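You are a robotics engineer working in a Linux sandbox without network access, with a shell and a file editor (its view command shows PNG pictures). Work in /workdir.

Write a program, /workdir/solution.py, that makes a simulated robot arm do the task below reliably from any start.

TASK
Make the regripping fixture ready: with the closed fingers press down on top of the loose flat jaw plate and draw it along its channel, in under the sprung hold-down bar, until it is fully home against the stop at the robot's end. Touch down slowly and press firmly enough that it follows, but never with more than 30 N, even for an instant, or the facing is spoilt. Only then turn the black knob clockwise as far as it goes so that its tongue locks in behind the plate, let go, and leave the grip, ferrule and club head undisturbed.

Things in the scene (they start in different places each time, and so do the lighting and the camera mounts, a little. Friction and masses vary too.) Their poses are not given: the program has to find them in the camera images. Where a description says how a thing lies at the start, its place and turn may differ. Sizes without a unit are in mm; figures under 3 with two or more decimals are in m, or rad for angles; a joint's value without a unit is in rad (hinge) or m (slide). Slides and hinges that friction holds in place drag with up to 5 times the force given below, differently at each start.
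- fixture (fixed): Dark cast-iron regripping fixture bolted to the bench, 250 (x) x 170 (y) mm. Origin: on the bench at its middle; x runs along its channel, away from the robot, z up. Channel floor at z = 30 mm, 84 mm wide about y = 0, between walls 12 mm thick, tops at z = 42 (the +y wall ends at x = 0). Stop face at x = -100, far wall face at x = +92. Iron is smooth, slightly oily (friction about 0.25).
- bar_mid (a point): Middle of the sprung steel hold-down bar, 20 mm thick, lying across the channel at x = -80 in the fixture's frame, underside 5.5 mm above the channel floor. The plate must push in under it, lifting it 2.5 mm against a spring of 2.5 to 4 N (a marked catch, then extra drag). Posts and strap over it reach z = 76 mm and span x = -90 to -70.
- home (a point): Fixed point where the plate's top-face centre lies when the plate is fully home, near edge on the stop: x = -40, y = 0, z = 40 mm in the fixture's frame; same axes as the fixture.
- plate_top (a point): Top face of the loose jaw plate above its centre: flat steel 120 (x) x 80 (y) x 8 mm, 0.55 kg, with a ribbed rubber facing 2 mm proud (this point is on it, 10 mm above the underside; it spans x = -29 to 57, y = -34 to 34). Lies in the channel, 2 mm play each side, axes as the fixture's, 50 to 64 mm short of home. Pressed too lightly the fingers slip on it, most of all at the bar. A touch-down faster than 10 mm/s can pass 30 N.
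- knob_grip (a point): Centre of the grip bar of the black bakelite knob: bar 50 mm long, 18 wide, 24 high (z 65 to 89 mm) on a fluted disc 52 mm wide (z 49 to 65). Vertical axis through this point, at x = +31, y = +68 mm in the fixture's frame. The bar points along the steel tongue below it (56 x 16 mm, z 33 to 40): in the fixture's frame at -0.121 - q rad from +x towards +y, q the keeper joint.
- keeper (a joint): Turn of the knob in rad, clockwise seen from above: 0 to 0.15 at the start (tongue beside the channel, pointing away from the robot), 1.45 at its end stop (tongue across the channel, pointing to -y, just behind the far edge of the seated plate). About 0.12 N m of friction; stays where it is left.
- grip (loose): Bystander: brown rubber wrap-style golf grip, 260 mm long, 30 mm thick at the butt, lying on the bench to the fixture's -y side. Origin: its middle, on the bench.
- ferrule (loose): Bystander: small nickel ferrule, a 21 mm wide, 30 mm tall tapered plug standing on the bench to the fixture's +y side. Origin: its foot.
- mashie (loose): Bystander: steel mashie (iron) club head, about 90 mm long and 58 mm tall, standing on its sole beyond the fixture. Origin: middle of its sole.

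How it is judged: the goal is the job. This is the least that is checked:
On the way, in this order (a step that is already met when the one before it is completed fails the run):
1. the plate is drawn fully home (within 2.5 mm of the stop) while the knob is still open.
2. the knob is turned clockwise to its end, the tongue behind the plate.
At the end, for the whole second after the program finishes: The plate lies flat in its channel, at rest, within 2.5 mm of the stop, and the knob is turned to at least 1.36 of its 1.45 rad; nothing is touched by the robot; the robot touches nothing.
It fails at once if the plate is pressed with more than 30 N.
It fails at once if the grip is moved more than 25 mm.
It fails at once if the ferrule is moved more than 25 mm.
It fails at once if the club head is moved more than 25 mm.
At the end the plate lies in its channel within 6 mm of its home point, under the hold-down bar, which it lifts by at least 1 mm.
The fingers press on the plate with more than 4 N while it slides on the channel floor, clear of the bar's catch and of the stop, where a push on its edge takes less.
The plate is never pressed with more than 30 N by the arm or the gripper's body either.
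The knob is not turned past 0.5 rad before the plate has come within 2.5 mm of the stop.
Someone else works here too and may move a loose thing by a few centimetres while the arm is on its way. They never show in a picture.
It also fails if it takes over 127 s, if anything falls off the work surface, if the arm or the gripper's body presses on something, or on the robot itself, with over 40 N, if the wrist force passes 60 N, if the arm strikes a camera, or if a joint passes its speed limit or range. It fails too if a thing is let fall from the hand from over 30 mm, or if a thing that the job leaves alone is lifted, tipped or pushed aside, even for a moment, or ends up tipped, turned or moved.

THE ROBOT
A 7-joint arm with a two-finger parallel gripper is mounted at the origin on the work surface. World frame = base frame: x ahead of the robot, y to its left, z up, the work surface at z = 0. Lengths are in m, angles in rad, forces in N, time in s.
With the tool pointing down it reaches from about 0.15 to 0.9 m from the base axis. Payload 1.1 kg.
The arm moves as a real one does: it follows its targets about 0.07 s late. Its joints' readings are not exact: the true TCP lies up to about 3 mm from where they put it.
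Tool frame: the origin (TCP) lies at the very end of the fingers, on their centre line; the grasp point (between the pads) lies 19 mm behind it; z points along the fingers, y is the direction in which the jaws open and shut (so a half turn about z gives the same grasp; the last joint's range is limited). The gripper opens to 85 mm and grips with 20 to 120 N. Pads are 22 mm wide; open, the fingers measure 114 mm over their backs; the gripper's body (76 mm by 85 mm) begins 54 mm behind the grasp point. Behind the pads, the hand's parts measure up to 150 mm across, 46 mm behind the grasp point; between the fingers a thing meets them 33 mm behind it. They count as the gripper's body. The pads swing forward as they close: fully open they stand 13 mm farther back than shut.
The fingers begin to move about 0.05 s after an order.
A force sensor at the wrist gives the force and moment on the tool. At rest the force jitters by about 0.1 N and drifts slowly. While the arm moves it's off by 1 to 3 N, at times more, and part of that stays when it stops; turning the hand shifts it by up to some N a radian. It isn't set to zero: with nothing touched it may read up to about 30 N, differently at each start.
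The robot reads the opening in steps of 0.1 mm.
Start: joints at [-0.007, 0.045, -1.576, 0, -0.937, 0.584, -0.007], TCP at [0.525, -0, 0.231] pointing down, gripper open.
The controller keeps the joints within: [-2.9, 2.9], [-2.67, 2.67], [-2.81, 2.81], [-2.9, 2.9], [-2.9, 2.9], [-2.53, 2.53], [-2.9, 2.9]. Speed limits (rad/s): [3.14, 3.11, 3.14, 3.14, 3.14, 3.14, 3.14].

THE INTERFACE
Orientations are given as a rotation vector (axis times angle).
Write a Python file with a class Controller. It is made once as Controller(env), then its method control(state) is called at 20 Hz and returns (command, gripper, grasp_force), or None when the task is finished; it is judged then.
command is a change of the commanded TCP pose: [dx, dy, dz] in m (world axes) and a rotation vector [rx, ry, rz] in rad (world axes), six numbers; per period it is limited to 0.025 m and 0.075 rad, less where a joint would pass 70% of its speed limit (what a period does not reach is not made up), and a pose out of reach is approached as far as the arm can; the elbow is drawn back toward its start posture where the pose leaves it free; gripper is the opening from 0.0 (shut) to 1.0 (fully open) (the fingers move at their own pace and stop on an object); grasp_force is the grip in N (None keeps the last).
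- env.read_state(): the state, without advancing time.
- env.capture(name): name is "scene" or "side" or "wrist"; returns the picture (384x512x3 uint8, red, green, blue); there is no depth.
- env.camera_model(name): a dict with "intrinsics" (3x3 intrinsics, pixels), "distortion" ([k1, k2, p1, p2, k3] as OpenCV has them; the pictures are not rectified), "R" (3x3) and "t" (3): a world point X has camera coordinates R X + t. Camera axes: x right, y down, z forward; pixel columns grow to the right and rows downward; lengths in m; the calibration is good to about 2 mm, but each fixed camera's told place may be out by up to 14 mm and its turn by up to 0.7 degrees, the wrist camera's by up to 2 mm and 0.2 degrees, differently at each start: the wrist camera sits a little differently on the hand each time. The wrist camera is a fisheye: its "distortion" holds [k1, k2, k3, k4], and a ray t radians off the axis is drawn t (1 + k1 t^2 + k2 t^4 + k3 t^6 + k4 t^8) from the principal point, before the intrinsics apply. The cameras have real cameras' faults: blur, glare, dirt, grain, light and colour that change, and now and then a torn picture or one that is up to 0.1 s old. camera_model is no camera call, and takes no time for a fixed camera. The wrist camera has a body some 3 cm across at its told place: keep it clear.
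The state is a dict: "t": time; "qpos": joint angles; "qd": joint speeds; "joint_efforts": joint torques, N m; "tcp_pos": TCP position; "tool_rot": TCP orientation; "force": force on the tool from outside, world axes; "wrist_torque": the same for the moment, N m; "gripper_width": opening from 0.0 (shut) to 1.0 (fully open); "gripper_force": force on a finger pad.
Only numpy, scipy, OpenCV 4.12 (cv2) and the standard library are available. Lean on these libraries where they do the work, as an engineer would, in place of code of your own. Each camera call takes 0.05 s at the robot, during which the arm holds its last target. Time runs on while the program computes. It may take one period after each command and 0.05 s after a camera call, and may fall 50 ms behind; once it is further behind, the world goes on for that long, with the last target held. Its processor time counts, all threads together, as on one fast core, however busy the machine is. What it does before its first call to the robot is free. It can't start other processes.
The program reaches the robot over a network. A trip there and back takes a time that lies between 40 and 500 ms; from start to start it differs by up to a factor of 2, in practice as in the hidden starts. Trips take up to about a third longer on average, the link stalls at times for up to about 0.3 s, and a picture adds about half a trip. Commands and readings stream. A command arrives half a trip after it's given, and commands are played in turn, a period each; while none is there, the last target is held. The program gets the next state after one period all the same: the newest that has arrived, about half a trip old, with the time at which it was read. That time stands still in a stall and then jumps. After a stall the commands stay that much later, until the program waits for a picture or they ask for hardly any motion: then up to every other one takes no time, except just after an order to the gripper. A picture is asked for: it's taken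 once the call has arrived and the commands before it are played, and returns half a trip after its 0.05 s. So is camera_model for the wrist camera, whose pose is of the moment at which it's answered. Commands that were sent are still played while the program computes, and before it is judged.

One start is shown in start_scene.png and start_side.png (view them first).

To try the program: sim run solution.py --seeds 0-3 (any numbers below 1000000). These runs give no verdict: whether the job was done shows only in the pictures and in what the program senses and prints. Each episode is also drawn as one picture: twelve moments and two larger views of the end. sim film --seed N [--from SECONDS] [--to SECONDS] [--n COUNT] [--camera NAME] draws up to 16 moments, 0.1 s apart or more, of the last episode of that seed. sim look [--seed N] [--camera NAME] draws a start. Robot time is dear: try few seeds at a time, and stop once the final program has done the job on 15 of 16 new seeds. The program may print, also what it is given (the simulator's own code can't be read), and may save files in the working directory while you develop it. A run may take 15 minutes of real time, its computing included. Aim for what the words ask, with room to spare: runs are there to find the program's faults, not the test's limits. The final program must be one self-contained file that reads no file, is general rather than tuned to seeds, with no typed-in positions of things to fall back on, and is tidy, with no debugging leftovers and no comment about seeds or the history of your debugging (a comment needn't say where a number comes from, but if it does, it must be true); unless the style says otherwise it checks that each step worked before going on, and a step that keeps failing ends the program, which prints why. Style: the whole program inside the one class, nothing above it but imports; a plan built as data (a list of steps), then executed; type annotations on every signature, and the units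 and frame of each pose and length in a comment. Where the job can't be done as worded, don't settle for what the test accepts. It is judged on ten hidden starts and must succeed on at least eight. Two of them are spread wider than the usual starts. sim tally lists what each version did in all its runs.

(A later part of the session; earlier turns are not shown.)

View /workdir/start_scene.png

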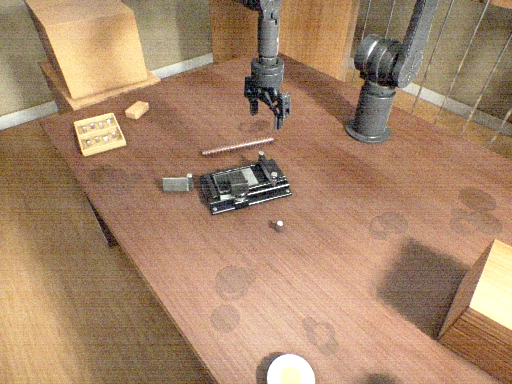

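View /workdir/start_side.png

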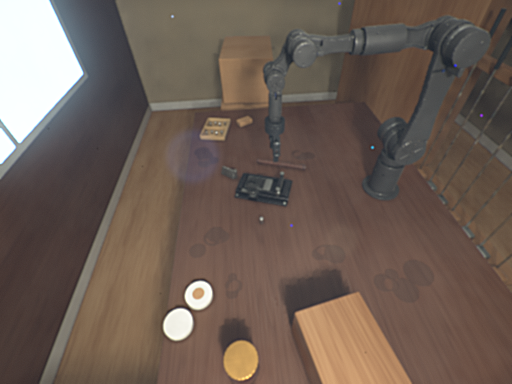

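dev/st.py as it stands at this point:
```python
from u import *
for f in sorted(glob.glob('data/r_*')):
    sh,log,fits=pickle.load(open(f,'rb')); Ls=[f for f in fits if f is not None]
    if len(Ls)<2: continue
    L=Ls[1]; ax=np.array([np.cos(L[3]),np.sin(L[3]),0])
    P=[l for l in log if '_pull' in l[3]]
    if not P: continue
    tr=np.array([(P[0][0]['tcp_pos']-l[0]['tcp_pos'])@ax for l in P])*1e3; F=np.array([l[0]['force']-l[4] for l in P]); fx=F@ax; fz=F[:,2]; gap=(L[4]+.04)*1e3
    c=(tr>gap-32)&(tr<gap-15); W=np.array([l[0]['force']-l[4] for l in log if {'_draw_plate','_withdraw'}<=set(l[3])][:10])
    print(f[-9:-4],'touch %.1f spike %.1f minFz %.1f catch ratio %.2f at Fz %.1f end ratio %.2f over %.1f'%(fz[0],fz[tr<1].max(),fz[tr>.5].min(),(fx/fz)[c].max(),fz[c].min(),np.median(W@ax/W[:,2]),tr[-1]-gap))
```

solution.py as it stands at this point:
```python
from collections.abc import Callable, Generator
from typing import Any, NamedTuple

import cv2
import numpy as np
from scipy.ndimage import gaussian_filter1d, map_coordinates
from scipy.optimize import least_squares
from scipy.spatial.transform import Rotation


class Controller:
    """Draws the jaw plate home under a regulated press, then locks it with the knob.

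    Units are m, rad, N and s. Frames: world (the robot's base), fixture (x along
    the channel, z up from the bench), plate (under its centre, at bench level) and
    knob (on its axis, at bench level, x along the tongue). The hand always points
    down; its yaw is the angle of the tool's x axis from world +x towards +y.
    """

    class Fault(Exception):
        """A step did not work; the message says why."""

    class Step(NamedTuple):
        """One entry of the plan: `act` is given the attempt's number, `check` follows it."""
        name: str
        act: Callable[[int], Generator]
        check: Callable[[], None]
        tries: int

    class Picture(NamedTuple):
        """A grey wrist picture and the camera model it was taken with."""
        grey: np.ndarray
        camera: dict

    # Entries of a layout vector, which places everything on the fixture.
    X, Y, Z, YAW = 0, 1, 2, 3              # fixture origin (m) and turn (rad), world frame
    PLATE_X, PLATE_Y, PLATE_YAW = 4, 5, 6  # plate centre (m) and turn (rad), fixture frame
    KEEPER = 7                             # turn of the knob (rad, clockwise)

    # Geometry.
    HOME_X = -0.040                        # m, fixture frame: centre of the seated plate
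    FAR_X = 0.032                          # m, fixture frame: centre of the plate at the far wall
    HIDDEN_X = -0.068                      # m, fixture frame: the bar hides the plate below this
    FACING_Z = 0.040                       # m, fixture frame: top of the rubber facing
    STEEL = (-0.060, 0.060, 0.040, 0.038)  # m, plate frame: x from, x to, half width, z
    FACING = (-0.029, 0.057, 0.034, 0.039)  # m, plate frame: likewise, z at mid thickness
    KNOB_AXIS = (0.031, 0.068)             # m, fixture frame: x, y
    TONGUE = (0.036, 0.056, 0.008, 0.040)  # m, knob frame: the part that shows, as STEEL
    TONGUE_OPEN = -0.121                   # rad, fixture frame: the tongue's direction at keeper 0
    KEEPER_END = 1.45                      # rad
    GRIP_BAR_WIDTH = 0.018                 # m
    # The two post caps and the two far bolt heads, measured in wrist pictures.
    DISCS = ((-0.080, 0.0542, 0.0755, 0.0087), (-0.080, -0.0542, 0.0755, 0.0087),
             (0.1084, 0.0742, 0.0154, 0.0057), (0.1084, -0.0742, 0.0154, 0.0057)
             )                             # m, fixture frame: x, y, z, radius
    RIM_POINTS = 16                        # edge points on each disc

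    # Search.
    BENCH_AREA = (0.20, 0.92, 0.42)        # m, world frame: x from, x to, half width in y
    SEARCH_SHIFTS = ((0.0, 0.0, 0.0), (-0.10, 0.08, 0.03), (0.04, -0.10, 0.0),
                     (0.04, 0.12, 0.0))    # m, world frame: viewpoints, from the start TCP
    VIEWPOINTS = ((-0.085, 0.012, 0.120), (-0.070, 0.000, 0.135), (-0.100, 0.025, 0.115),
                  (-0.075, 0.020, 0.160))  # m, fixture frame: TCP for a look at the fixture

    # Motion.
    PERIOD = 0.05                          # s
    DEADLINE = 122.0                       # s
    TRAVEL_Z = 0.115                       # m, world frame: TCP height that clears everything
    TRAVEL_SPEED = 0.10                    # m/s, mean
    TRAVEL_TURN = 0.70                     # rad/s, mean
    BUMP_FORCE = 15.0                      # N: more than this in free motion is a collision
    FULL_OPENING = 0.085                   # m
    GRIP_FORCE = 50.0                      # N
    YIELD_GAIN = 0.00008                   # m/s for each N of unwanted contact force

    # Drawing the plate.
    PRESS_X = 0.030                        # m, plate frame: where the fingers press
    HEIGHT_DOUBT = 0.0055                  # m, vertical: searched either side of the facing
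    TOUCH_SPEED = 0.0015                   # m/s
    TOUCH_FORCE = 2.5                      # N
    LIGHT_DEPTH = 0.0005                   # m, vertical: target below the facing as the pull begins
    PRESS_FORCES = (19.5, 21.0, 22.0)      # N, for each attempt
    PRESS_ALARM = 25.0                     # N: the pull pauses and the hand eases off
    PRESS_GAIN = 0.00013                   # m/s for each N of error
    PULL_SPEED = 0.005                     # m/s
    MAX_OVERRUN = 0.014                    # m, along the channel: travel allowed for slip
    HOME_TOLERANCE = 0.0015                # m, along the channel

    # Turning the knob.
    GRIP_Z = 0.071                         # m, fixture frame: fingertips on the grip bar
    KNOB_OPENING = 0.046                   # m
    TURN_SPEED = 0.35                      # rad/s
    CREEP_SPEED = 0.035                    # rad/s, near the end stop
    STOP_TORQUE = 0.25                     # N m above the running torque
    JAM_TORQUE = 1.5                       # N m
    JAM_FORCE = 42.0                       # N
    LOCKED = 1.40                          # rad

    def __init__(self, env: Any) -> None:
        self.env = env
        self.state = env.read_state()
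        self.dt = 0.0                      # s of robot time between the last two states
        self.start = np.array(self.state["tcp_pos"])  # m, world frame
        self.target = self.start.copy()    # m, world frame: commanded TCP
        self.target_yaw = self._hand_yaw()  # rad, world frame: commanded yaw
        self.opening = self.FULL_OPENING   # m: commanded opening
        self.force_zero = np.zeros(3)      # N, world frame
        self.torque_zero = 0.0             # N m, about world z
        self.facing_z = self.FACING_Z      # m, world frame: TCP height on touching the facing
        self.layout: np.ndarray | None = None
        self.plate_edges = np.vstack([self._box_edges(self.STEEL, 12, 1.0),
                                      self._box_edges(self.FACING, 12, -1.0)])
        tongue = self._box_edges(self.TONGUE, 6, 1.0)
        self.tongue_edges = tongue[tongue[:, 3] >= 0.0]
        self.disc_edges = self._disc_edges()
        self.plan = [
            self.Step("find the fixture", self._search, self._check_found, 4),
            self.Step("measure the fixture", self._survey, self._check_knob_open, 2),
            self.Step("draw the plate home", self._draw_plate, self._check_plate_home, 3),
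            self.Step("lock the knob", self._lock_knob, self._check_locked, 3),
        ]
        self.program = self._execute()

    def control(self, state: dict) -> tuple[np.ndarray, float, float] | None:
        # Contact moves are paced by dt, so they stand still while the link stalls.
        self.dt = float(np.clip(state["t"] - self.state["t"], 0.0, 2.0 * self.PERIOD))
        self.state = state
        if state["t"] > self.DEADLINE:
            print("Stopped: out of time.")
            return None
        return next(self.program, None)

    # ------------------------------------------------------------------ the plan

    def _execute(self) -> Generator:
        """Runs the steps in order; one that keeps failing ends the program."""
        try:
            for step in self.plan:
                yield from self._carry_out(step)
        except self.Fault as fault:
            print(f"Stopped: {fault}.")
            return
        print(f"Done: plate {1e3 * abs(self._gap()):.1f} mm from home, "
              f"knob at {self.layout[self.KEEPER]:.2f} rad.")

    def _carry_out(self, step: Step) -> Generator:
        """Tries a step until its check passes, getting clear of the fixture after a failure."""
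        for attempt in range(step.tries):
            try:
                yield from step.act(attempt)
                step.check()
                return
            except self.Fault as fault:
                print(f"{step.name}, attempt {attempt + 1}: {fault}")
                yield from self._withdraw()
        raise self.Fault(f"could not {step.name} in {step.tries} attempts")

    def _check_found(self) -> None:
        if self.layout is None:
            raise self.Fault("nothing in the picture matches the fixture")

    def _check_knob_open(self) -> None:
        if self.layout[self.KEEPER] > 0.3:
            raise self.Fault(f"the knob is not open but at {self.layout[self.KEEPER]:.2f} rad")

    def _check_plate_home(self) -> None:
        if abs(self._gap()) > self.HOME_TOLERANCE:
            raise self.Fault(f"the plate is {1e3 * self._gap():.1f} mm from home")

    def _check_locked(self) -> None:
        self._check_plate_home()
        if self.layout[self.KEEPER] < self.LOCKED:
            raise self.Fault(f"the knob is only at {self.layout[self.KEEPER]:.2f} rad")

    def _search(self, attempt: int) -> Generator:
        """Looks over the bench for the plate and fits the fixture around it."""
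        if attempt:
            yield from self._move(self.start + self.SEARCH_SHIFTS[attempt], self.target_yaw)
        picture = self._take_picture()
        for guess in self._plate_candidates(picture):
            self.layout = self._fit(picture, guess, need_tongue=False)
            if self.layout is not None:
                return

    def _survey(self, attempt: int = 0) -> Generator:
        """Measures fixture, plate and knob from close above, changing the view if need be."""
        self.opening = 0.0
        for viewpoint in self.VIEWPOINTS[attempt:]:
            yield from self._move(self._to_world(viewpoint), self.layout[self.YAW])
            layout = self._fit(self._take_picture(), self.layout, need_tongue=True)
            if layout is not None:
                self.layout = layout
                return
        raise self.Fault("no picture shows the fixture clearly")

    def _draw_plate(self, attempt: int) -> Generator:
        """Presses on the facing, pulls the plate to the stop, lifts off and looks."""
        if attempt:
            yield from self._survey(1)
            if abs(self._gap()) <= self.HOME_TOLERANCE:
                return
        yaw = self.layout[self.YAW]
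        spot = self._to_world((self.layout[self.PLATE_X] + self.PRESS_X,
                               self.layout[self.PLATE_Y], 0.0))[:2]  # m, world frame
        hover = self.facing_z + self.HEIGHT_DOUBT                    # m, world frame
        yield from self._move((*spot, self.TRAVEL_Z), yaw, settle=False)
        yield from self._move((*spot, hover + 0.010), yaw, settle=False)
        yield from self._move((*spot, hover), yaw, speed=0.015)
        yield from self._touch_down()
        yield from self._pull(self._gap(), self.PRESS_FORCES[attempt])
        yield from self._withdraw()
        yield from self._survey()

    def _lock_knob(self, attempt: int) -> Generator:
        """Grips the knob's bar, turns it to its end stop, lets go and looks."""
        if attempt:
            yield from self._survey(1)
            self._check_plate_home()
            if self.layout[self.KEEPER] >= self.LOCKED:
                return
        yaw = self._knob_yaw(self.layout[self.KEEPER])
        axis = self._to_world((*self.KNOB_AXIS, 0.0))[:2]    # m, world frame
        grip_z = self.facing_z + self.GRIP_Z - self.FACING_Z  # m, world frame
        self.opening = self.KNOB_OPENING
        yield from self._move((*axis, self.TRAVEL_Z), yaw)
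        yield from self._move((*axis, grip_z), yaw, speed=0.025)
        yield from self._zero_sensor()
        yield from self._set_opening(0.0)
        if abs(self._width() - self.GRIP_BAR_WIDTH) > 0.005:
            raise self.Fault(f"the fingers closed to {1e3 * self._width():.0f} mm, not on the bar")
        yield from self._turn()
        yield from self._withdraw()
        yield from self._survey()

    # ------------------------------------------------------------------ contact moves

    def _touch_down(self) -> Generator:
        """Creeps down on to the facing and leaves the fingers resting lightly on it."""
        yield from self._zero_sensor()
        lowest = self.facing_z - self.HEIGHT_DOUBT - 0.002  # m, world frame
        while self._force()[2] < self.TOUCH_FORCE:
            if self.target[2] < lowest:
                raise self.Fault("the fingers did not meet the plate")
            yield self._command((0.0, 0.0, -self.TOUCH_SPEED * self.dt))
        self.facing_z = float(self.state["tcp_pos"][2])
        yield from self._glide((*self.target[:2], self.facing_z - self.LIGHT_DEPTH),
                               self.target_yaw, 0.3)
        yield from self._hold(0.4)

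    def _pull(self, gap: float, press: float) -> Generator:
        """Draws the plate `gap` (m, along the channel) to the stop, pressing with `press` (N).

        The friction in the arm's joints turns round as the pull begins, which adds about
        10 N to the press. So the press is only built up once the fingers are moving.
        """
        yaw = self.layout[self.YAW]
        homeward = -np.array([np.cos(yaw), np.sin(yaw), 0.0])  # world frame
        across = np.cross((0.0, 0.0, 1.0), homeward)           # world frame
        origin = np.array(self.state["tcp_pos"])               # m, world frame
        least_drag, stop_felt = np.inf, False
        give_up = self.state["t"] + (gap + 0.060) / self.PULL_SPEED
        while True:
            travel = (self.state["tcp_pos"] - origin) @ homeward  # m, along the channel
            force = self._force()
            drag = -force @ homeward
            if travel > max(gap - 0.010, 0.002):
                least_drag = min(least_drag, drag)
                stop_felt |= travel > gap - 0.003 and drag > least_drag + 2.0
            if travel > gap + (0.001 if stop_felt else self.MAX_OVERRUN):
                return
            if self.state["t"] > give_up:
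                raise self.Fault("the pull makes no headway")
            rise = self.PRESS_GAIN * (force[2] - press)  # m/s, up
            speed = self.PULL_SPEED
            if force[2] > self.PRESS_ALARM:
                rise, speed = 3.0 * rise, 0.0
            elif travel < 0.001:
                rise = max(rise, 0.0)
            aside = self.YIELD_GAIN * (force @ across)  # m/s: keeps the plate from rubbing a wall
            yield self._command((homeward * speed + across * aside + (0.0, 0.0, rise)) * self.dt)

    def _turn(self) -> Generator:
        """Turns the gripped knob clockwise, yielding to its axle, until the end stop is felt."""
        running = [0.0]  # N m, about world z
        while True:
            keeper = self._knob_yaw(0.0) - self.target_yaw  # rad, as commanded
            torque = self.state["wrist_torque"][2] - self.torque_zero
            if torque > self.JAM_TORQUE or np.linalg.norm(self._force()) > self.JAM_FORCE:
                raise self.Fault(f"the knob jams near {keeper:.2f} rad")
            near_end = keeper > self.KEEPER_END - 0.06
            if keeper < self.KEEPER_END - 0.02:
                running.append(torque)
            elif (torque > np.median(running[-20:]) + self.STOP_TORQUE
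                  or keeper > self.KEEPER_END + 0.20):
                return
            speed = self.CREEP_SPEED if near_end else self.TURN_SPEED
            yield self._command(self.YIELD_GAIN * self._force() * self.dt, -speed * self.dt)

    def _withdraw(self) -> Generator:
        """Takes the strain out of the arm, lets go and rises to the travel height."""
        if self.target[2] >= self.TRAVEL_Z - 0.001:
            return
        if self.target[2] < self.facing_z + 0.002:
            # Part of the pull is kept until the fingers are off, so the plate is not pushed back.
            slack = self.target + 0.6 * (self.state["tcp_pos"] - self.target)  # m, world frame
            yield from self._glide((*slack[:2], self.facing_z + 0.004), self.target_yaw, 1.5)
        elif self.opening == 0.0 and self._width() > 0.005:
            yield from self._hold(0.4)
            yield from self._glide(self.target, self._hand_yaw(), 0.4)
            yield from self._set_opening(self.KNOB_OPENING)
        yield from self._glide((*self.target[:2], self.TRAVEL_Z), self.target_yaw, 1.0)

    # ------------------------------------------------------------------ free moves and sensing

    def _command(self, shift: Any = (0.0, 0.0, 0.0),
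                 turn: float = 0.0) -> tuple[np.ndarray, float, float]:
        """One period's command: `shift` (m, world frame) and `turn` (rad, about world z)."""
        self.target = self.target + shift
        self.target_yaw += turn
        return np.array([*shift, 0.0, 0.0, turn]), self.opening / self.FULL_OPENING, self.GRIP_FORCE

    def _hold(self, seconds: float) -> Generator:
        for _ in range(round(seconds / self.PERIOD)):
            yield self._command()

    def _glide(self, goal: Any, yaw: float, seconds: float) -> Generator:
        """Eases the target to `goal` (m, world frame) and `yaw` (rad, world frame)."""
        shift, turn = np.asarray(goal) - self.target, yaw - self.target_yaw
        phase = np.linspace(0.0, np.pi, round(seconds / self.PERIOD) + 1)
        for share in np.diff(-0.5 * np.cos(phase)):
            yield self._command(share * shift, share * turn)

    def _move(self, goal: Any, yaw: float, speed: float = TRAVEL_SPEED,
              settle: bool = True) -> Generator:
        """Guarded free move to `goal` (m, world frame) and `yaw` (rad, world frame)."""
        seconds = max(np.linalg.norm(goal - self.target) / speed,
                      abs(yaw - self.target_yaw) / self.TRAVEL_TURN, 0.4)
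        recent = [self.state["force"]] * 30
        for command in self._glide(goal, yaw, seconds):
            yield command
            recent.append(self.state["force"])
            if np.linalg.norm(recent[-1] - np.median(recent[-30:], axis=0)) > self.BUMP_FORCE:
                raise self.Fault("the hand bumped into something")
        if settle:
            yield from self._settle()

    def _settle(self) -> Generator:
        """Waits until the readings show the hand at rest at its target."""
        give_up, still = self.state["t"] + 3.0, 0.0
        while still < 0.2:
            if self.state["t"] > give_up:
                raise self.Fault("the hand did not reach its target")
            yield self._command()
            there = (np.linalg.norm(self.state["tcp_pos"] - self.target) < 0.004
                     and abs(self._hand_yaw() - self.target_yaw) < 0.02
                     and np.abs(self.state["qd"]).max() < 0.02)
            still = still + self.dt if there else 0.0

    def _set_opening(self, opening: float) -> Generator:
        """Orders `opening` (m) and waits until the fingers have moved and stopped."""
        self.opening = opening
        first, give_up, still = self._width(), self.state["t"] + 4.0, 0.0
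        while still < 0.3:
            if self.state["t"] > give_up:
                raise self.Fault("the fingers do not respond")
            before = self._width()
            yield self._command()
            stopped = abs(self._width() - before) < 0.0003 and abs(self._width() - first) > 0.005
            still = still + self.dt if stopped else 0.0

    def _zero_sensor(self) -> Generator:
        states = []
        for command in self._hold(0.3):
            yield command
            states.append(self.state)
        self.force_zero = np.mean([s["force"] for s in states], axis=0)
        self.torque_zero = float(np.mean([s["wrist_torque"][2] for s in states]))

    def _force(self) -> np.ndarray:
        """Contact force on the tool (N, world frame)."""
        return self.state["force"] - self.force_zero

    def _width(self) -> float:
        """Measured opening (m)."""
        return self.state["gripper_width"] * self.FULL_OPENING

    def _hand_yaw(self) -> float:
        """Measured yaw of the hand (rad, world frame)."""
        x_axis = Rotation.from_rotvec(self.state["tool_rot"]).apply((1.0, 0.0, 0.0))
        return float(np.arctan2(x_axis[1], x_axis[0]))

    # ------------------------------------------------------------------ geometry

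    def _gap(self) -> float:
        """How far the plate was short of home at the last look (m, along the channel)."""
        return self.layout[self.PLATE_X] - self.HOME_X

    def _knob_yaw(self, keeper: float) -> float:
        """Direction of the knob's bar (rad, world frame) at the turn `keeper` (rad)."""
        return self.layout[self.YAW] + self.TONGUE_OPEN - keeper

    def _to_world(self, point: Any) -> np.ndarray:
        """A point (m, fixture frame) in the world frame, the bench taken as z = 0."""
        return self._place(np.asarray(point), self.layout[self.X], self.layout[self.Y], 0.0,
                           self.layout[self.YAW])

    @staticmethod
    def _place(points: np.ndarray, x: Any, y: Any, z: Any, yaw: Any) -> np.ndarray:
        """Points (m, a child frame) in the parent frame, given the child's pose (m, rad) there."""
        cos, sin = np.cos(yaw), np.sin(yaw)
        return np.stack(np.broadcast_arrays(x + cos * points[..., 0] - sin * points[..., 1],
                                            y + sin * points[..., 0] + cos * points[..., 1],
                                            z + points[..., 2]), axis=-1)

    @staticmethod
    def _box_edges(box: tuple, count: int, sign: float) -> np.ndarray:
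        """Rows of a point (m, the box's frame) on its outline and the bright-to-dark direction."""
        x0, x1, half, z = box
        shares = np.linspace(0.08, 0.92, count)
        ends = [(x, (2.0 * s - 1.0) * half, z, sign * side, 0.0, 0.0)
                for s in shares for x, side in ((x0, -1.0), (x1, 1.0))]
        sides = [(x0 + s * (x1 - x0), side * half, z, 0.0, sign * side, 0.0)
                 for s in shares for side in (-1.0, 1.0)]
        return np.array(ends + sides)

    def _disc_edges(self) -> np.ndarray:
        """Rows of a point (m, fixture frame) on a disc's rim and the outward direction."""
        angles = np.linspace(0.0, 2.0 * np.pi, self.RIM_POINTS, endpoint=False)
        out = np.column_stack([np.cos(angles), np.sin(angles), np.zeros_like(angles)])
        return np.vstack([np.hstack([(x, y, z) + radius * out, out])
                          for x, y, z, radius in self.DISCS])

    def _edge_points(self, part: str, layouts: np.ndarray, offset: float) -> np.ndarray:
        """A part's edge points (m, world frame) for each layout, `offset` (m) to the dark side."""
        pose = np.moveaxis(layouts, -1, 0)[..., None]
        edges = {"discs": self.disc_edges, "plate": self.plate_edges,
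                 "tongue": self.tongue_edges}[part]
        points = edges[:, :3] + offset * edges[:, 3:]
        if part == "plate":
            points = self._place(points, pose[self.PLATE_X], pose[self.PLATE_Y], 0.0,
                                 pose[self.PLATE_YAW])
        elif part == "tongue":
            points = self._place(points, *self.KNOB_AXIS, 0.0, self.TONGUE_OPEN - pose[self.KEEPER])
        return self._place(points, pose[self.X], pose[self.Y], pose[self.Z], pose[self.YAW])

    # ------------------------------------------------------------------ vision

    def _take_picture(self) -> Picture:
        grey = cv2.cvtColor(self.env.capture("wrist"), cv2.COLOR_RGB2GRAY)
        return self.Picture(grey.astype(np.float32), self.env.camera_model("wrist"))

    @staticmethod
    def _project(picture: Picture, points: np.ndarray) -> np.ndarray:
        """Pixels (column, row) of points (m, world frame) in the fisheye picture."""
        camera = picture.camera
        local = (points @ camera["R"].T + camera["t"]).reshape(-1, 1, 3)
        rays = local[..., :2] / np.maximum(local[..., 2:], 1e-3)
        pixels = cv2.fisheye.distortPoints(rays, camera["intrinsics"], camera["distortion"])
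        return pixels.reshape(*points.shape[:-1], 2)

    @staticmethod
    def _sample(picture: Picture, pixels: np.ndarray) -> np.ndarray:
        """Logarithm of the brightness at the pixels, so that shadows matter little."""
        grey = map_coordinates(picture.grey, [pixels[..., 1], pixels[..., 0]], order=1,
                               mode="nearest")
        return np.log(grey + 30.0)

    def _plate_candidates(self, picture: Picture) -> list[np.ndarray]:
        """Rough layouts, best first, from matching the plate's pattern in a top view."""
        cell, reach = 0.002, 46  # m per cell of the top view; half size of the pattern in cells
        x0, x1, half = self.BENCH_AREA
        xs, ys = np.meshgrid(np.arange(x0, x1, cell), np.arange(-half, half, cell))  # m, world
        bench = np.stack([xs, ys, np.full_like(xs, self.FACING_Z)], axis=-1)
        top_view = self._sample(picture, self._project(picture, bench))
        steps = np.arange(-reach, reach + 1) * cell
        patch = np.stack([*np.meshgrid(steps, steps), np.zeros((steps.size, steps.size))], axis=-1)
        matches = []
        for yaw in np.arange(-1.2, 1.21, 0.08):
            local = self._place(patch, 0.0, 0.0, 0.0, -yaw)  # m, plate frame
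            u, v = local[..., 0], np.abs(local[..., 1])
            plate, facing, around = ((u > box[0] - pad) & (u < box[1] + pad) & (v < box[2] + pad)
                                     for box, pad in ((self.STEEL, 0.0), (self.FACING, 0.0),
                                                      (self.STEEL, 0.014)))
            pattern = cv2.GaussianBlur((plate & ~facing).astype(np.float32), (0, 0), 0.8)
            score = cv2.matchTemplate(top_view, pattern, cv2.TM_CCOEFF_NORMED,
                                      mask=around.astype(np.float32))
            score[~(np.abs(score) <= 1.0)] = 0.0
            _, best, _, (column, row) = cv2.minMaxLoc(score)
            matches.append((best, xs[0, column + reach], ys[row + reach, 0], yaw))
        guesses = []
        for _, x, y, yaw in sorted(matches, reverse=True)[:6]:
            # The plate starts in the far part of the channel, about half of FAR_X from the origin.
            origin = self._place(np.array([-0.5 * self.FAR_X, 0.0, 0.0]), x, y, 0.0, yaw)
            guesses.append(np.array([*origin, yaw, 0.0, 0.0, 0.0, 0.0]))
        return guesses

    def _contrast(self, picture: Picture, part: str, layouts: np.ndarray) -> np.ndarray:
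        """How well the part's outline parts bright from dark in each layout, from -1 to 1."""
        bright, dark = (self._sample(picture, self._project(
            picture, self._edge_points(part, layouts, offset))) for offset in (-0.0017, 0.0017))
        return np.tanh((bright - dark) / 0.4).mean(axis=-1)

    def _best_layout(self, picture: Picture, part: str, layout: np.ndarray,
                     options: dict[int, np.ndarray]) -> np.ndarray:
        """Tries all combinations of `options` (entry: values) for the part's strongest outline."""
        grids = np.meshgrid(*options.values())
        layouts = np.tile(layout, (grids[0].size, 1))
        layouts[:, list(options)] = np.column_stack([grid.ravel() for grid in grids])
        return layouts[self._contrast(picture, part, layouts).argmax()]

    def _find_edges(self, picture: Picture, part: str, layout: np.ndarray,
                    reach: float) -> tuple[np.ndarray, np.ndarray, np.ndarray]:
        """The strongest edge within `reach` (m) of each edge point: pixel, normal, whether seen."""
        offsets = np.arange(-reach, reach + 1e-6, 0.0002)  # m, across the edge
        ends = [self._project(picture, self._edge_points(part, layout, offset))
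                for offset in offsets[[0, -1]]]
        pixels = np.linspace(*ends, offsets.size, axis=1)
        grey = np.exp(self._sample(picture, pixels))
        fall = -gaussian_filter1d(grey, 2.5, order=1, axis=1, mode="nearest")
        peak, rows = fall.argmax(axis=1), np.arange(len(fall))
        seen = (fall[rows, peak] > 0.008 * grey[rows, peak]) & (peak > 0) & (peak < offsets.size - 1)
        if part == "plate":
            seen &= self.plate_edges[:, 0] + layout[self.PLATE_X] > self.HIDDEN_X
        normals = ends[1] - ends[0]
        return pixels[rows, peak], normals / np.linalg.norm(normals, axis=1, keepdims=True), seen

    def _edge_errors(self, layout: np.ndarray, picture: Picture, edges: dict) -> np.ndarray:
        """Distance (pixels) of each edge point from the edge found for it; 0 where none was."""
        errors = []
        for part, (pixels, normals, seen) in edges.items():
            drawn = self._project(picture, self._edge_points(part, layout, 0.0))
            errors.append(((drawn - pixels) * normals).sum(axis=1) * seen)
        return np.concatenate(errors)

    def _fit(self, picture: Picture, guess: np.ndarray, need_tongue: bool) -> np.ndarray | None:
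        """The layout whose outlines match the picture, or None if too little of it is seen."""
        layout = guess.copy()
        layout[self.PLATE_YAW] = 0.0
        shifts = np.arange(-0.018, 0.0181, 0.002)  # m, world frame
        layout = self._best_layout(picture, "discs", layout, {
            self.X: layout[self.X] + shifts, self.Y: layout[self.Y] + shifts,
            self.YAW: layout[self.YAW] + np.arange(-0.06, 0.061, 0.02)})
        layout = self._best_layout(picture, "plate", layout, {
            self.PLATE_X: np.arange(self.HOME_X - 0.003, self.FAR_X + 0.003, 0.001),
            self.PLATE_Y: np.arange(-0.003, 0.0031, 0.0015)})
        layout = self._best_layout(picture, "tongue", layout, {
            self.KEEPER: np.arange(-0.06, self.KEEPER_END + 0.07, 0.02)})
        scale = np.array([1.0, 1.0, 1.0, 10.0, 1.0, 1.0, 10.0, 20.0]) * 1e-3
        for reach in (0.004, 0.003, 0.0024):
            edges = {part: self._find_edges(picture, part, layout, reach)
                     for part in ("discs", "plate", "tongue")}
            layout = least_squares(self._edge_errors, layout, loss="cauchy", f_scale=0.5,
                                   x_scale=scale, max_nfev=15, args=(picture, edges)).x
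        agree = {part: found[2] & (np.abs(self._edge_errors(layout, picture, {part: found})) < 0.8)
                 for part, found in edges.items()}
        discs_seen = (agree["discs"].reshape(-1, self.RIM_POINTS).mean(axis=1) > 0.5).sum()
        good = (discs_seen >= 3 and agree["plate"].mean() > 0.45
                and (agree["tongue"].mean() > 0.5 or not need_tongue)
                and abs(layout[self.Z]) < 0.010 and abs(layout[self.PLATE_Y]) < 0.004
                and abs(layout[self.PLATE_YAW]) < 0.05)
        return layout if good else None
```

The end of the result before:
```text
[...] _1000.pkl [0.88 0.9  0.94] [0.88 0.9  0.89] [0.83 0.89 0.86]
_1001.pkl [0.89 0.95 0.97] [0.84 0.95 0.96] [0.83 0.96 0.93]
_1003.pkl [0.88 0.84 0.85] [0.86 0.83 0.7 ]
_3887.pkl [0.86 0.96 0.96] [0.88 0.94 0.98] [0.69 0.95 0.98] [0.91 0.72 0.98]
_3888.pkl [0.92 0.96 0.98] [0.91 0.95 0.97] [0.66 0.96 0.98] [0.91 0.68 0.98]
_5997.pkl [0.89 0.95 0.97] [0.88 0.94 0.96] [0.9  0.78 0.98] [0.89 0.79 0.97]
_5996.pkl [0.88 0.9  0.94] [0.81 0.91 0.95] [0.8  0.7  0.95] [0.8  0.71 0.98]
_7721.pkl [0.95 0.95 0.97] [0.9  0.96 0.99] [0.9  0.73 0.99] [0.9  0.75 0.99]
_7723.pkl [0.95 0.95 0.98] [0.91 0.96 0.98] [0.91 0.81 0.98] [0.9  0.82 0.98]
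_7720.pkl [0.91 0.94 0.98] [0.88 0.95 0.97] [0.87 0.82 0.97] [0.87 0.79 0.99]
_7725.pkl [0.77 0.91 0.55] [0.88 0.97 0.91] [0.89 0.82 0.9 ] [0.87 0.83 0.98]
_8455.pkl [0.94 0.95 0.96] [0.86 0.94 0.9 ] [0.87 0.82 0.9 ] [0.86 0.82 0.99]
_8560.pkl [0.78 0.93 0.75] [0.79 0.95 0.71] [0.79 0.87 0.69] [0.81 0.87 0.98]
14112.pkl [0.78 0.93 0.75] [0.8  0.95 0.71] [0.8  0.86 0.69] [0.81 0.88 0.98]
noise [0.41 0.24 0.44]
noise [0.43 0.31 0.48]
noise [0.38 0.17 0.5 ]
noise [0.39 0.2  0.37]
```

```bash
cd /workdir; python3 - <<'E'
s=open('solution.py').read()
def rep(a,b):
    global s
    assert s.count(a)==1,a
    s=s.replace(a,b)
rep("            yield self._command(self.YIELD_GAIN * self._force() * self.dt, -speed * self.dt)","            yield self._command(turn=-speed * self.dt)")
rep('"""Turns the gripped knob clockwise, yielding to its axle, until the end stop is felt."""','"""Turns the gripped knob clockwise until the torque shows its end stop."""')
rep("    YIELD_GAIN = 0.00008                   # m/s for each N of unwanted contact force\n","")
rep("    PULL_SPEED =","    SIDE_GAIN = 0.00008                    # m/s, across the channel, for each N of side load\n    PULL_SPEED =")
rep("self.YIELD_GAIN","self.SIDE_GAIN")
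rep('''                and (agree["tongue"]''','''                and min(self._contrast(picture, part, layout) for part in ("discs", "plate")) > 0.45
                and (agree["tongue"]''')
rep('''        """Looks over the bench for the plate and fits the fixture around it."""
''','''        """Looks over the bench for the plate, fits the fixture around it and takes a close look."""
''')
rep('''            if self.layout is not None:
                return

''','''            if self.layout is not None:
                yield from self._survey()
                return
        raise self.Fault("nothing in the picture matches the fixture")

''')
rep('''    def _check_found(self) -> None:
        if self.layout is None:
            raise self.Fault("nothing in the picture matches the fixture")

''','')
rep('''self._search, self._check_found, 4),
            self.Step("measure the fixture", self._survey, self._check_knob_open, 2),''','''self._search, self._check_knob_open, 4),''')
rep('''def _survey(self, attempt: int = 0)''','''def _survey(self, first_view: int = 0)''')
rep("self.VIEWPOINTS[attempt:]","self.VIEWPOINTS[first_view:]")
open('solution.py','w').write(s)
E
cat solution.py dev/tail.py > dev/logged.py; sed -n '/^_B2/,$p' dev/fault.py > dev/ft.py; cat dev/logged.py dev/ft.py > dev/fault.py; sim run dev/fault.py --seeds 13
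```

```text
seed 13: ran (87.21 s, 1.75 s of it while the program computed)
  peaks (forces smoothed over 0.04 s; joint_speed as a share of its limit): {'wrist_N': 23.54, 'joint_speed': 0.34}
  printed:
    fit 0.0 None
    fit 0.0 None
    fit 0.0 None
    fit 0.0 None
    fit 0.0 None
    fit 0.0 None
    find the fixture, attempt 1: nothing in the picture matches the fixture
    fit 3.5 619.3 146.8 -0.6 -174.2 11.5 0.6 -5.5 132.5
    fit 7.5 None
    fit 9.4 617.9 147.4 -1.2 -174.2 11.4 0.9 -6.5 135.0
    fit 31.6 617.8 147.5 -1.2 -173.8 -13.3 1.5 -4.8 134.1
    draw the plate home, attempt 1: the plate is 26.7 mm from home
    fit 33.5 617.8 148.1 -1.2 -172.7 -13.5 1.4 -7.9 135.0
    fit 55.8 617.4 147.2 -2.2 -174.9 -39.9 1.9 -1.0 131.0
    lock the knob, attempt 1: injected
    fit 68.9 617.9 147.4 -1.6 -173.9 -39.9 1.9 -2.1 761.7
    fit 84.8 617.7 147.3 -1.4 -174.6 -39.9 1.9 -0.7 1449.3
    Done: plate 0.1 mm from home, knob at 1.45 rad.
    peak Fz 20.5 |F| 23.7 facing_z 38.1
    turn |F| 19.8 Mz med 0.31 max 1.39
    r_1799220106_14954
seed 13 drawn, picture: /workdir/pics/film_16_13.png
1 run
```

```bash
cd /workdir; python3 - <<'E'
s=open('solution.py').read()
def rep(a,b):
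    global s
    assert s.count(a)==1,a
    s=s.replace(a,b)
rep('''    DISCS = ((-0.080, 0.0542, 0.0755, 0.0087), (-0.080, -0.0542, 0.0755, 0.0087),
             (0.1084, 0.0742, 0.0154, 0.0057), (0.1084, -0.0742, 0.0154, 0.0057)
             )                             # m, fixture frame: x, y, z, radius
''','''    # Each is x, y, z and radius in m, fixture frame.
    DISCS = ((-0.080, 0.0542, 0.0755, 0.0087), (-0.080, -0.0542, 0.0755, 0.0087),
             (0.1084, 0.0742, 0.0154, 0.0057), (0.1084, -0.0742, 0.0154, 0.0057))
''')
rep("self.layout: np.ndarray | None = None","self.layout: np.ndarray | None = None  # the latest fit, indexed by X to KEEPER")
rep("            # The plate starts in the far part of the channel, about half of FAR_X from the origin.","            # The plate starts about half of FAR_X from the fixture's origin; the fit refines this.")
rep("""                         options: dict""" if 0 else "self.PLATE_X: np.arange(self.HOME_X - 0.003, self.FAR_X + 0.003, 0.001),","self.PLATE_X: np.arange(self.HOME_X - 0.003, self.FAR_X + 0.003, 0.001),  # m, fixture")
rep("self.PLATE_Y: np.arange(-0.003, 0.0031, 0.0015)})","self.PLATE_Y: np.arange(-0.003, 0.0031, 0.0015)})                         # m, fixture")
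rep("for reach in (0.004, 0.003, 0.0024):","for reach in (0.004, 0.003, 0.0024):  # m, across the edges")
rep("* 1e-3\n","* 1e-3  # m or rad\n")
rep('''        """Guarded free move to `goal` (m, world frame) and `yaw` (rad, world frame)."""''','''        """Guarded free move to `goal` (m) and `yaw` (rad), world frame, at `speed` (m/s)."""''')
open('solution.py','w').write(s)
E
sed -n 85,300p solution.py; awk 'length>101' solution.py; sim run solution.py --seeds 100-107
```

```text
    PULL_SPEED = 0.005                     # m/s
    MAX_OVERRUN = 0.014                    # m, along the channel: travel allowed for slip
    HOME_TOLERANCE = 0.0015                # m, along the channel

    # Turning the knob.
    GRIP_Z = 0.071                         # m, fixture frame: fingertips on the grip bar
    KNOB_OPENING = 0.046                   # m
    TURN_SPEED = 0.35                      # rad/s
    CREEP_SPEED = 0.035                    # rad/s, near the end stop
    STOP_TORQUE = 0.25                     # N m above the running torque
    JAM_TORQUE = 1.5                       # N m
    JAM_FORCE = 42.0                       # N
    LOCKED = 1.40                          # rad

    def __init__(self, env: Any) -> None:
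        self.env = env
        self.state = env.read_state()
        self.dt = 0.0                      # s of robot time between the last two states
        self.start = np.array(self.state["tcp_pos"])  # m, world frame
        self.target = self.start.copy()    # m, world frame: commanded TCP
        self.target_yaw = self._hand_yaw()  # rad, world frame: commanded yaw
        self.opening = self.FULL_OPENING   # m: commanded opening
        self.force_zero = np.zeros(3)      # N, world frame
        self.torque_zero = 0.0             # N m, about world z
        self.facing_z = self.FACING_Z      # m, world frame: TCP height on touching the facing
        self.layout: np.ndarray | None = None  # the latest fit, indexed by X to KEEPER
        self.plate_edges = np.vstack([self._box_edges(self.STEEL, 12, 1.0),
                                      self._box_edges(self.FACING, 12, -1.0)])
        tongue = self._box_edges(self.TONGUE, 6, 1.0)
        self.tongue_edges = tongue[tongue[:, 3] >= 0.0]
        self.disc_edges = self._disc_edges()
        self.plan = [
            self.Step("find the fixture", self._search, self._check_knob_open, 4),
            self.Step("draw the plate home", self._draw_plate, self._check_plate_home, 3),
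            self.Step("lock the knob", self._lock_knob, self._check_locked, 3),
        ]
        self.program = self._execute()

    def control(self, state: dict) -> tuple[np.ndarray, float, float] | None:
        # Contact moves are paced by dt, so they stand still while the link stalls.
        self.dt = float(np.clip(state["t"] - self.state["t"], 0.0, 2.0 * self.PERIOD))
        self.state = state
        if state["t"] > self.DEADLINE:
            print("Stopped: out of time.")
            return None
        return next(self.program, None)

    # ------------------------------------------------------------------ the plan

    def _execute(self) -> Generator:
        """Runs the steps in order; one that keeps failing ends the program."""
        try:
            for step in self.plan:
                yield from self._carry_out(step)
        except self.Fault as fault:
            print(f"Stopped: {fault}.")
            return
        print(f"Done: plate {1e3 * abs(self._gap()):.1f} mm from home, "
              f"knob at {self.layout[self.KEEPER]:.2f} rad.")

    def _carry_out(self, step: Step) -> Generator:
        """Tries a step until its check passes, getting clear of the fixture after a failure."""
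        for attempt in range(step.tries):
            try:
                yield from step.act(attempt)
                step.check()
                return
            except self.Fault as fault:
                print(f"{step.name}, attempt {attempt + 1}: {fault}")
                yield from self._withdraw()
        raise self.Fault(f"could not {step.name} in {step.tries} attempts")

    def _check_knob_open(self) -> None:
        if self.layout[self.KEEPER] > 0.3:
            raise self.Fault(f"the knob is not open but at {self.layout[self.KEEPER]:.2f} rad")

    def _check_plate_home(self) -> None:
        if abs(self._gap()) > self.HOME_TOLERANCE:
            raise self.Fault(f"the plate is {1e3 * self._gap():.1f} mm from home")

    def _check_locked(self) -> None:
        self._check_plate_home()
        if self.layout[self.KEEPER] < self.LOCKED:
            raise self.Fault(f"the knob is only at {self.layout[self.KEEPER]:.2f} rad")

    def _search(self, attempt: int) -> Generator:
        """Looks over the bench for the plate, fits the fixture around it and takes a close look."""
        if attempt:
            yield from self._move(self.start + self.SEARCH_SHIFTS[attempt], self.target_yaw)
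        picture = self._take_picture()
        for guess in self._plate_candidates(picture):
            self.layout = self._fit(picture, guess, need_tongue=False)
            if self.layout is not None:
                yield from self._survey()
                return
        raise self.Fault("nothing in the picture matches the fixture")

    def _survey(self, first_view: int = 0) -> Generator:
        """Measures fixture, plate and knob from close above, changing the view if need be."""
        self.opening = 0.0
        for viewpoint in self.VIEWPOINTS[first_view:]:
            yield from self._move(self._to_world(viewpoint), self.layout[self.YAW])
            layout = self._fit(self._take_picture(), self.layout, need_tongue=True)
            if layout is not None:
                self.layout = layout
                return
        raise self.Fault("no picture shows the fixture clearly")

    def _draw_plate(self, attempt: int) -> Generator:
        """Presses on the facing, pulls the plate to the stop, lifts off and looks."""
        if attempt:
            yield from self._survey(1)
            if abs(self._gap()) <= self.HOME_TOLERANCE:
                return
        yaw = self.layout[self.YAW]
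        spot = self._to_world((self.layout[self.PLATE_X] + self.PRESS_X,
                               self.layout[self.PLATE_Y], 0.0))[:2]  # m, world frame
        hover = self.facing_z + self.HEIGHT_DOUBT                    # m, world frame
        yield from self._move((*spot, self.TRAVEL_Z), yaw, settle=False)
        yield from self._move((*spot, hover + 0.010), yaw, settle=False)
        yield from self._move((*spot, hover), yaw, speed=0.015)
        yield from self._touch_down()
        yield from self._pull(self._gap(), self.PRESS_FORCES[attempt])
        yield from self._withdraw()
        yield from self._survey()

    def _lock_knob(self, attempt: int) -> Generator:
        """Grips the knob's bar, turns it to its end stop, lets go and looks."""
        if attempt:
            yield from self._survey(1)
            self._check_plate_home()
            if self.layout[self.KEEPER] >= self.LOCKED:
                return
        yaw = self._knob_yaw(self.layout[self.KEEPER])
        axis = self._to_world((*self.KNOB_AXIS, 0.0))[:2]    # m, world frame
        grip_z = self.facing_z + self.GRIP_Z - self.FACING_Z  # m, world frame
        self.opening = self.KNOB_OPENING
        yield from self._move((*axis, self.TRAVEL_Z), yaw)
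        yield from self._move((*axis, grip_z), yaw, speed=0.025)
        yield from self._zero_sensor()
        yield from self._set_opening(0.0)
        if abs(self._width() - self.GRIP_BAR_WIDTH) > 0.005:
            raise self.Fault(f"the fingers closed to {1e3 * self._width():.0f} mm, not on the bar")
        yield from self._turn()
        yield from self._withdraw()
        yield from self._survey()

    # ------------------------------------------------------------------ contact moves

    def _touch_down(self) -> Generator:
        """Creeps down on to the facing and leaves the fingers resting lightly on it."""
        yield from self._zero_sensor()
        lowest = self.facing_z - self.HEIGHT_DOUBT - 0.002  # m, world frame
        while self._force()[2] < self.TOUCH_FORCE:
            if self.target[2] < lowest:
                raise self.Fault("the fingers did not meet the plate")
            yield self._command((0.0, 0.0, -self.TOUCH_SPEED * self.dt))
        self.facing_z = float(self.state["tcp_pos"][2])
        yield from self._glide((*self.target[:2], self.facing_z - self.LIGHT_DEPTH),
                               self.target_yaw, 0.3)
        yield from self._hold(0.4)

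    def _pull(self, gap: float, press: float) -> Generator:
        """Draws the plate `gap` (m, along the channel) to the stop, pressing with `press` (N).

        The friction in the arm's joints turns round as the pull begins, which adds about
        10 N to the press. So the press is only built up once the fingers are moving.
        """
        yaw = self.layout[self.YAW]
        homeward = -np.array([np.cos(yaw), np.sin(yaw), 0.0])  # world frame
        across = np.cross((0.0, 0.0, 1.0), homeward)           # world frame
        origin = np.array(self.state["tcp_pos"])               # m, world frame
        least_drag, stop_felt = np.inf, False
        give_up = self.state["t"] + (gap + 0.060) / self.PULL_SPEED
        while True:
            travel = (self.state["tcp_pos"] - origin) @ homeward  # m, along the channel
            force = self._force()
            drag = -force @ homeward
            if travel > max(gap - 0.010, 0.002):
                least_drag = min(least_drag, drag)
                stop_felt |= travel > gap - 0.003 and drag > least_drag + 2.0
            if travel > gap + (0.001 if stop_felt else self.MAX_OVERRUN):
                return
            if self.state["t"] > give_up:
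                raise self.Fault("the pull makes no headway")
            rise = self.PRESS_GAIN * (force[2] - press)  # m/s, up
            speed = self.PULL_SPEED
            if force[2] > self.PRESS_ALARM:
                rise, speed = 3.0 * rise, 0.0
            elif travel < 0.001:
                rise = max(rise, 0.0)
            aside = self.SIDE_GAIN * (force @ across)  # m/s: keeps the plate from rubbing a wall
            yield self._command((homeward * speed + across * aside + (0.0, 0.0, rise)) * self.dt)

    def _turn(self) -> Generator:
        """Turns the gripped knob clockwise until the torque shows its end stop."""
        running = [0.0]  # N m, about world z
        while True:
            keeper = self._knob_yaw(0.0) - self.target_yaw  # rad, as commanded
            torque = self.state["wrist_torque"][2] - self.torque_zero
            if torque > self.JAM_TORQUE or np.linalg.norm(self._force()) > self.JAM_FORCE:
                raise self.Fault(f"the knob jams near {keeper:.2f} rad")
            near_end = keeper > self.KEEPER_END - 0.06
            if keeper < self.KEEPER_END - 0.02:
                running.append(torque)
            elif (torque > np.median(running[-20:]) + self.STOP_TORQUE
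                  or keeper > self.KEEPER_END + 0.20):
                return
            speed = self.CREEP_SPEED if near_end else self.TURN_SPEED
            yield self._command(turn=-speed * self.dt)

    def _withdraw(self) -> Generator:
        """Takes the strain out of the arm, lets go and rises to the travel height."""
        if self.target[2] >= self.TRAVEL_Z - 0.001:
            return
        if self.target[2] < self.facing_z + 0.002:
seed 100: ran (58.23 s, 0.61 s of it while the program computed)
  peaks (forces smoothed over 0.04 s; joint_speed as a share of its limit): {'wrist_N': 21.8, 'joint_speed': 0.32}
  printed:
    Done: plate 0.3 mm from home, knob at 1.45 rad.
seed 101: ran (54.83 s, 0.62 s of it while the program computed)
  peaks (forces smoothed over 0.04 s; joint_speed as a share of its limit): {'wrist_N': 21.24, 'joint_speed': 0.35}
  printed:
    Done: plate 0.3 mm from home, knob at 1.44 rad.
seed 102: ran (55.83 s, 0.58 s of it while the program computed)
  peaks (forces smoothed over 0.04 s; joint_speed as a share of its limit): {'wrist_N': 24.78, 'joint_speed': 0.34}
  printed:
    Done: plate 0.3 mm from home, knob at 1.44 rad.
seed 103: ran (58.92 s, 0.62 s of it while the program computed)
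  peaks (forces smoothed over 0.04 s; joint_speed as a share of its limit): {'wrist_N': 29.89, 'joint_speed': 0.38}
  printed:
    Done: plate 0.1 mm from home, knob at 1.45 rad.
seed 104: ran (54.79 s, 0.68 s of it while the program computed)
  peaks (forces smoothed over 0.04 s; joint_speed as a share of its limit): {'wrist_N': 21.96, 'joint_speed': 0.32}
  printed:
    Done: plate 0.2 mm from home, knob at 1.45 rad.
seed 105: ran (53.33 s, 0.64 s of it while the program computed)
  peaks (forces smoothed over 0.04 s; joint_speed as a share of its limit): {'wrist_N': 24.1, 'joint_speed': 0.35}
  printed:
    Done: plate 0.4 mm from home, knob at 1.44 rad.
seed 106: ran (55.81 s, 0.65 s of it while the program computed)
  peaks (forces smoothed over 0.04 s; joint_speed as a share of its limit): {'wrist_N': 23.3, 'joint_speed': 0.37}
  printed:
    Done: plate 0.1 mm from home, knob at 1.45 rad.
seed 107: ran (58.08 s, 0.66 s of it while the program computed)
  peaks (forces smoothed over 0.04 s; joint_speed as a share of its limit): {'wrist_N': 24.87, 'joint_speed': 0.35}
  printed:
    Done: plate 0.1 mm from home, knob at 1.45 rad.
seed 100 drawn, picture: /workdir/pics/film_24_100.png
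seed 101 drawn, picture: /workdir/pics/film_24_101.png
seed 102 drawn, picture: /workdir/pics/film_24_102.png
seed 103 drawn, picture: /workdir/pics/film_24_103.png
seed 104 drawn, picture: /workdir/pics/film_24_104.png
seed 105 drawn, picture: /workdir/pics/film_24_105.png
seed 106 drawn, picture: /workdir/pics/film_24_106.png
seed 107 drawn, picture: /workdir/pics/film_24_107.png
8 run
```

```bash
cd /workdir; cat solution.py dev/tail.py > dev/logged.py; sim run dev/logged.py --seeds 103; python3 dev/st.py | tail -1
```

View /workdir/pics/film_24_103.png

```text
seed 103: ran (58.92 s, 0.62 s of it while the program computed)
  peaks (forces smoothed over 0.04 s; joint_speed as a share of its limit): {'wrist_N': 29.89, 'joint_speed': 0.38}
  printed:
    fit 0.0 526.1 -143.5 -3.1 245.3 22.2 -1.0 2.1 92.6
    fit 4.3 527.3 -144.5 -2.1 244.0 22.2 -0.9 2.2 98.3
    fit 36.6 527.8 -144.8 -2.1 243.2 -40.0 -2.1 0.3 100.2
    fit 56.0 527.2 -144.4 -2.2 244.2 -39.9 -2.1 -1.5 1450.7
    Done: plate 0.1 mm from home, knob at 1.45 rad.
    peak Fz 20.0 |F| 22.2 facing_z 38.3
    turn |F| 30.0 Mz med 0.31 max 1.34
    r_1799220207_23121
seed 103 drawn, picture: /workdir/pics/film_25_103.png
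1 run
23121 touch 10.4 spike 17.7 minFz 11.9 catch ratio 0.76 at Fz 15.6 end ratio 0.94 over 0.8
```

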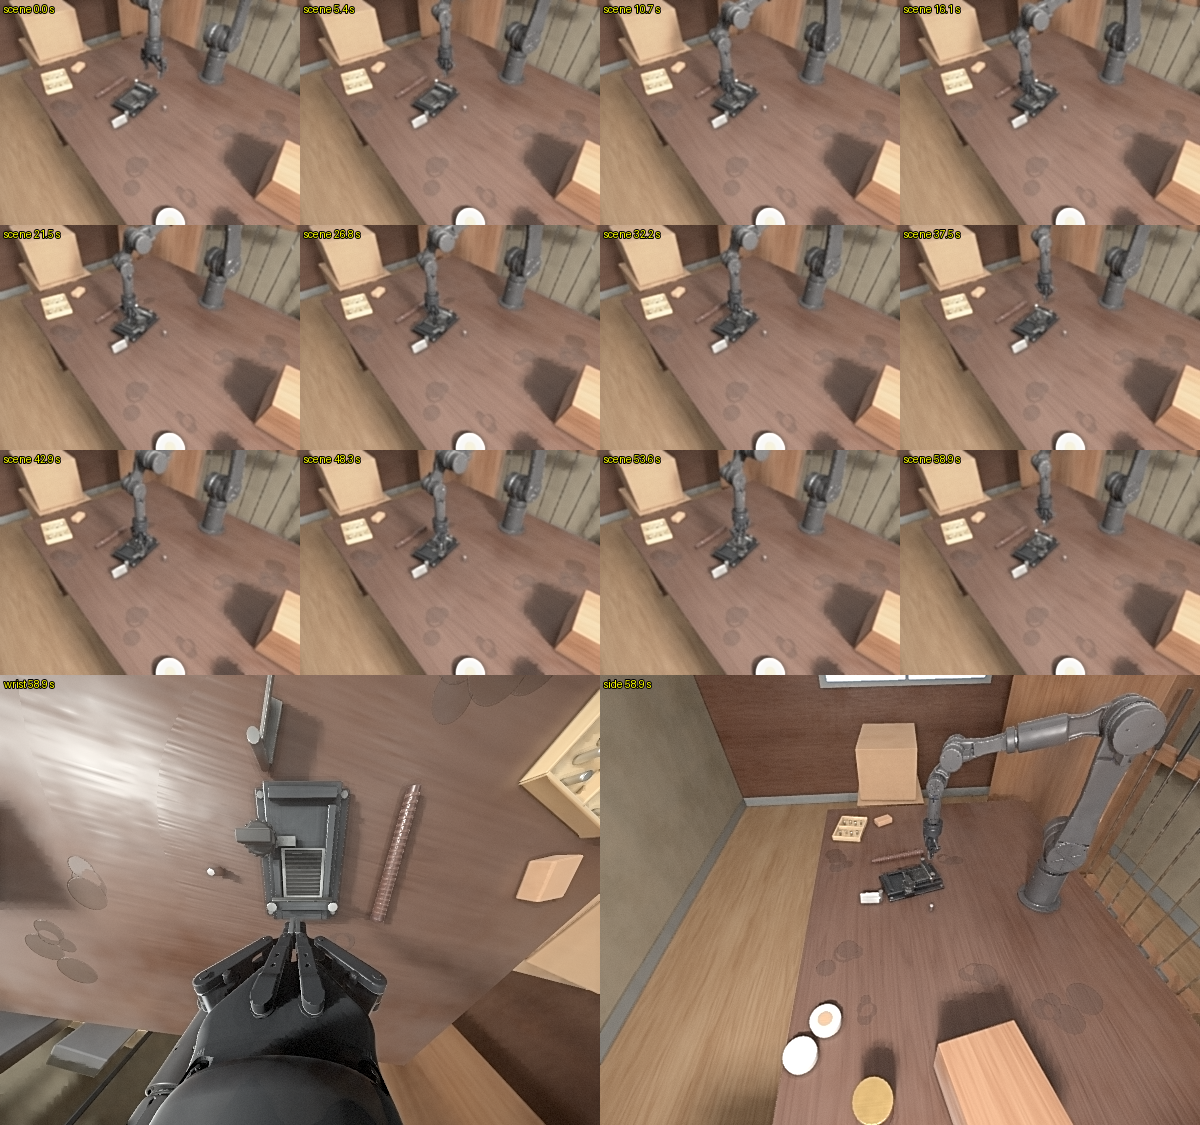

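```bash
cd /workdir; sim run solution.py --seeds 108-115 | grep -v drawn; sim tally
```

```text
seed 108: ran (55.37 s, 0.68 s of it while the program computed)
  peaks (forces smoothed over 0.04 s; joint_speed as a share of its limit): {'wrist_N': 20.79, 'joint_speed': 0.33}
  printed:
    Done: plate 0.2 mm from home, knob at 1.44 rad.
seed 109: ran (59.13 s, 0.69 s of it while the program computed)
  peaks (forces smoothed over 0.04 s; joint_speed as a share of its limit): {'wrist_N': 30.05, 'joint_speed': 0.33}
  printed:
    Done: plate 0.1 mm from home, knob at 1.45 rad.
seed 110: ran (53.45 s, 0.66 s of it while the program computed)
  peaks (forces smoothed over 0.04 s; joint_speed as a share of its limit): {'wrist_N': 21.62, 'joint_speed': 0.35}
  printed:
    Done: plate 0.3 mm from home, knob at 1.44 rad.
seed 111: ran (53.51 s, 0.67 s of it while the program computed)
  peaks (forces smoothed over 0.04 s; joint_speed as a share of its limit): {'wrist_N': 21.88, 'joint_speed': 0.36}
  printed:
    Done: plate 0.3 mm from home, knob at 1.44 rad.
seed 112: ran (56.88 s, 0.68 s of it while the program computed)
  peaks (forces smoothed over 0.04 s; joint_speed as a share of its limit): {'wrist_N': 25.33, 'joint_speed': 0.33}
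  printed:
    Done: plate 0.3 mm from home, knob at 1.45 rad.
seed 113: ran (55.55 s, 0.66 s of it while the program computed)
  peaks (forces smoothed over 0.04 s; joint_speed as a share of its limit): {'wrist_N': 29.97, 'joint_speed': 0.36}
  printed:
    Done: plate 0.2 mm from home, knob at 1.44 rad.
seed 114: ran (54.68 s, 0.69 s of it while the program computed)
  peaks (forces smoothed over 0.04 s; joint_speed as a share of its limit): {'wrist_N': 21.68, 'joint_speed': 0.37}
  printed:
    Done: plate 0.0 mm from home, knob at 1.45 rad.
seed 115: ran (55.07 s, 0.62 s of it while the program computed)
  peaks (forces smoothed over 0.04 s; joint_speed as a share of its limit): {'wrist_N': 27.39, 'joint_speed': 0.35}
  printed:
    Done: plate 0.2 mm from home, knob at 1.45 rad.
8 run
version 1, dev/probe1.py: 3 runs, on seeds 0-2; peak wrist force 1 N, highest fall 0 mm, largest shift of a thing to be left alone 0 mm
version 2, dev/probe2.py: 2 runs, on seeds 3-4; peak wrist force 28 N, highest fall 0 mm, largest shift of a thing to be left alone 0 mm
version 3, dev/logged.py: 2 runs, on seeds 0-1; peak wrist force 21 N, highest fall 0 mm, largest shift of a thing to be left alone 0 mm
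version 4, dev/logged.py: 6 runs, on seeds 10-15; peak wrist force 28 N, highest fall 0 mm, largest shift of a thing to be left alone 0 mm
version 5, dev/fault.py: 1 runs, on seeds 13; peak wrist force 1 N, highest fall 0 mm, largest shift of a thing to be left alone 0 mm
version 6, dev/logged.py: 1 runs, on seeds 15; peak wrist force 28 N, highest fall 0 mm, largest shift of a thing to be left alone 0 mm
version 7, dev/fault.py: 1 runs, on seeds 13; peak wrist force 24 N, highest fall 0 mm, largest shift of a thing to be left alone 0 mm
version 8, solution.py as it stands: 16 runs, on seeds 100-115; peak wrist force 30 N, highest fall 0 mm, largest shift of a thing to be left alone 0 mm
version 9, dev/logged.py: 1 runs, on seeds 103; peak wrist force 30 N, highest fall 0 mm, largest shift of a thing to be left alone 0 mm
```

```bash
cd /workdir; for s in 109 113; do sim run dev/logged.py --seeds $s | grep -E "ran|peak|turn|Done"; done; python3 dev/st.py | tail -2; rm -rf __pycache__; grep -nE "open\(|pickle|seed" solution.py
```

```text
seed 109: ran (59.13 s, 0.69 s of it while the program computed)
  peaks (forces smoothed over 0.04 s; joint_speed as a share of its limit): {'wrist_N': 30.05, 'joint_speed': 0.33}
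    Done: plate 0.1 mm from home, knob at 1.45 rad.
    peak Fz 20.3 |F| 22.3 facing_z 38.3
    turn |F| 30.1 Mz med 0.21 max 1.25
seed 113: ran (55.6 s, 0.71 s of it while the program computed)
  peaks (forces smoothed over 0.04 s; joint_speed as a share of its limit): {'wrist_N': 29.97, 'joint_speed': 0.36}
    Done: plate 0.2 mm from home, knob at 1.44 rad.
    peak Fz 19.9 |F| 22.8 facing_z 38.1
    turn |F| 30.0 Mz med 0.53 max 1.51
30269 touch 10.0 spike 18.0 minFz 11.7 catch ratio 0.75 at Fz 15.7 end ratio 0.95 over 0.9
30279 touch 7.7 spike 18.2 minFz 11.4 catch ratio 0.73 at Fz 15.7 end ratio 1.05 over 0.9
157:    def _check_knob_open(self) -> None:
```

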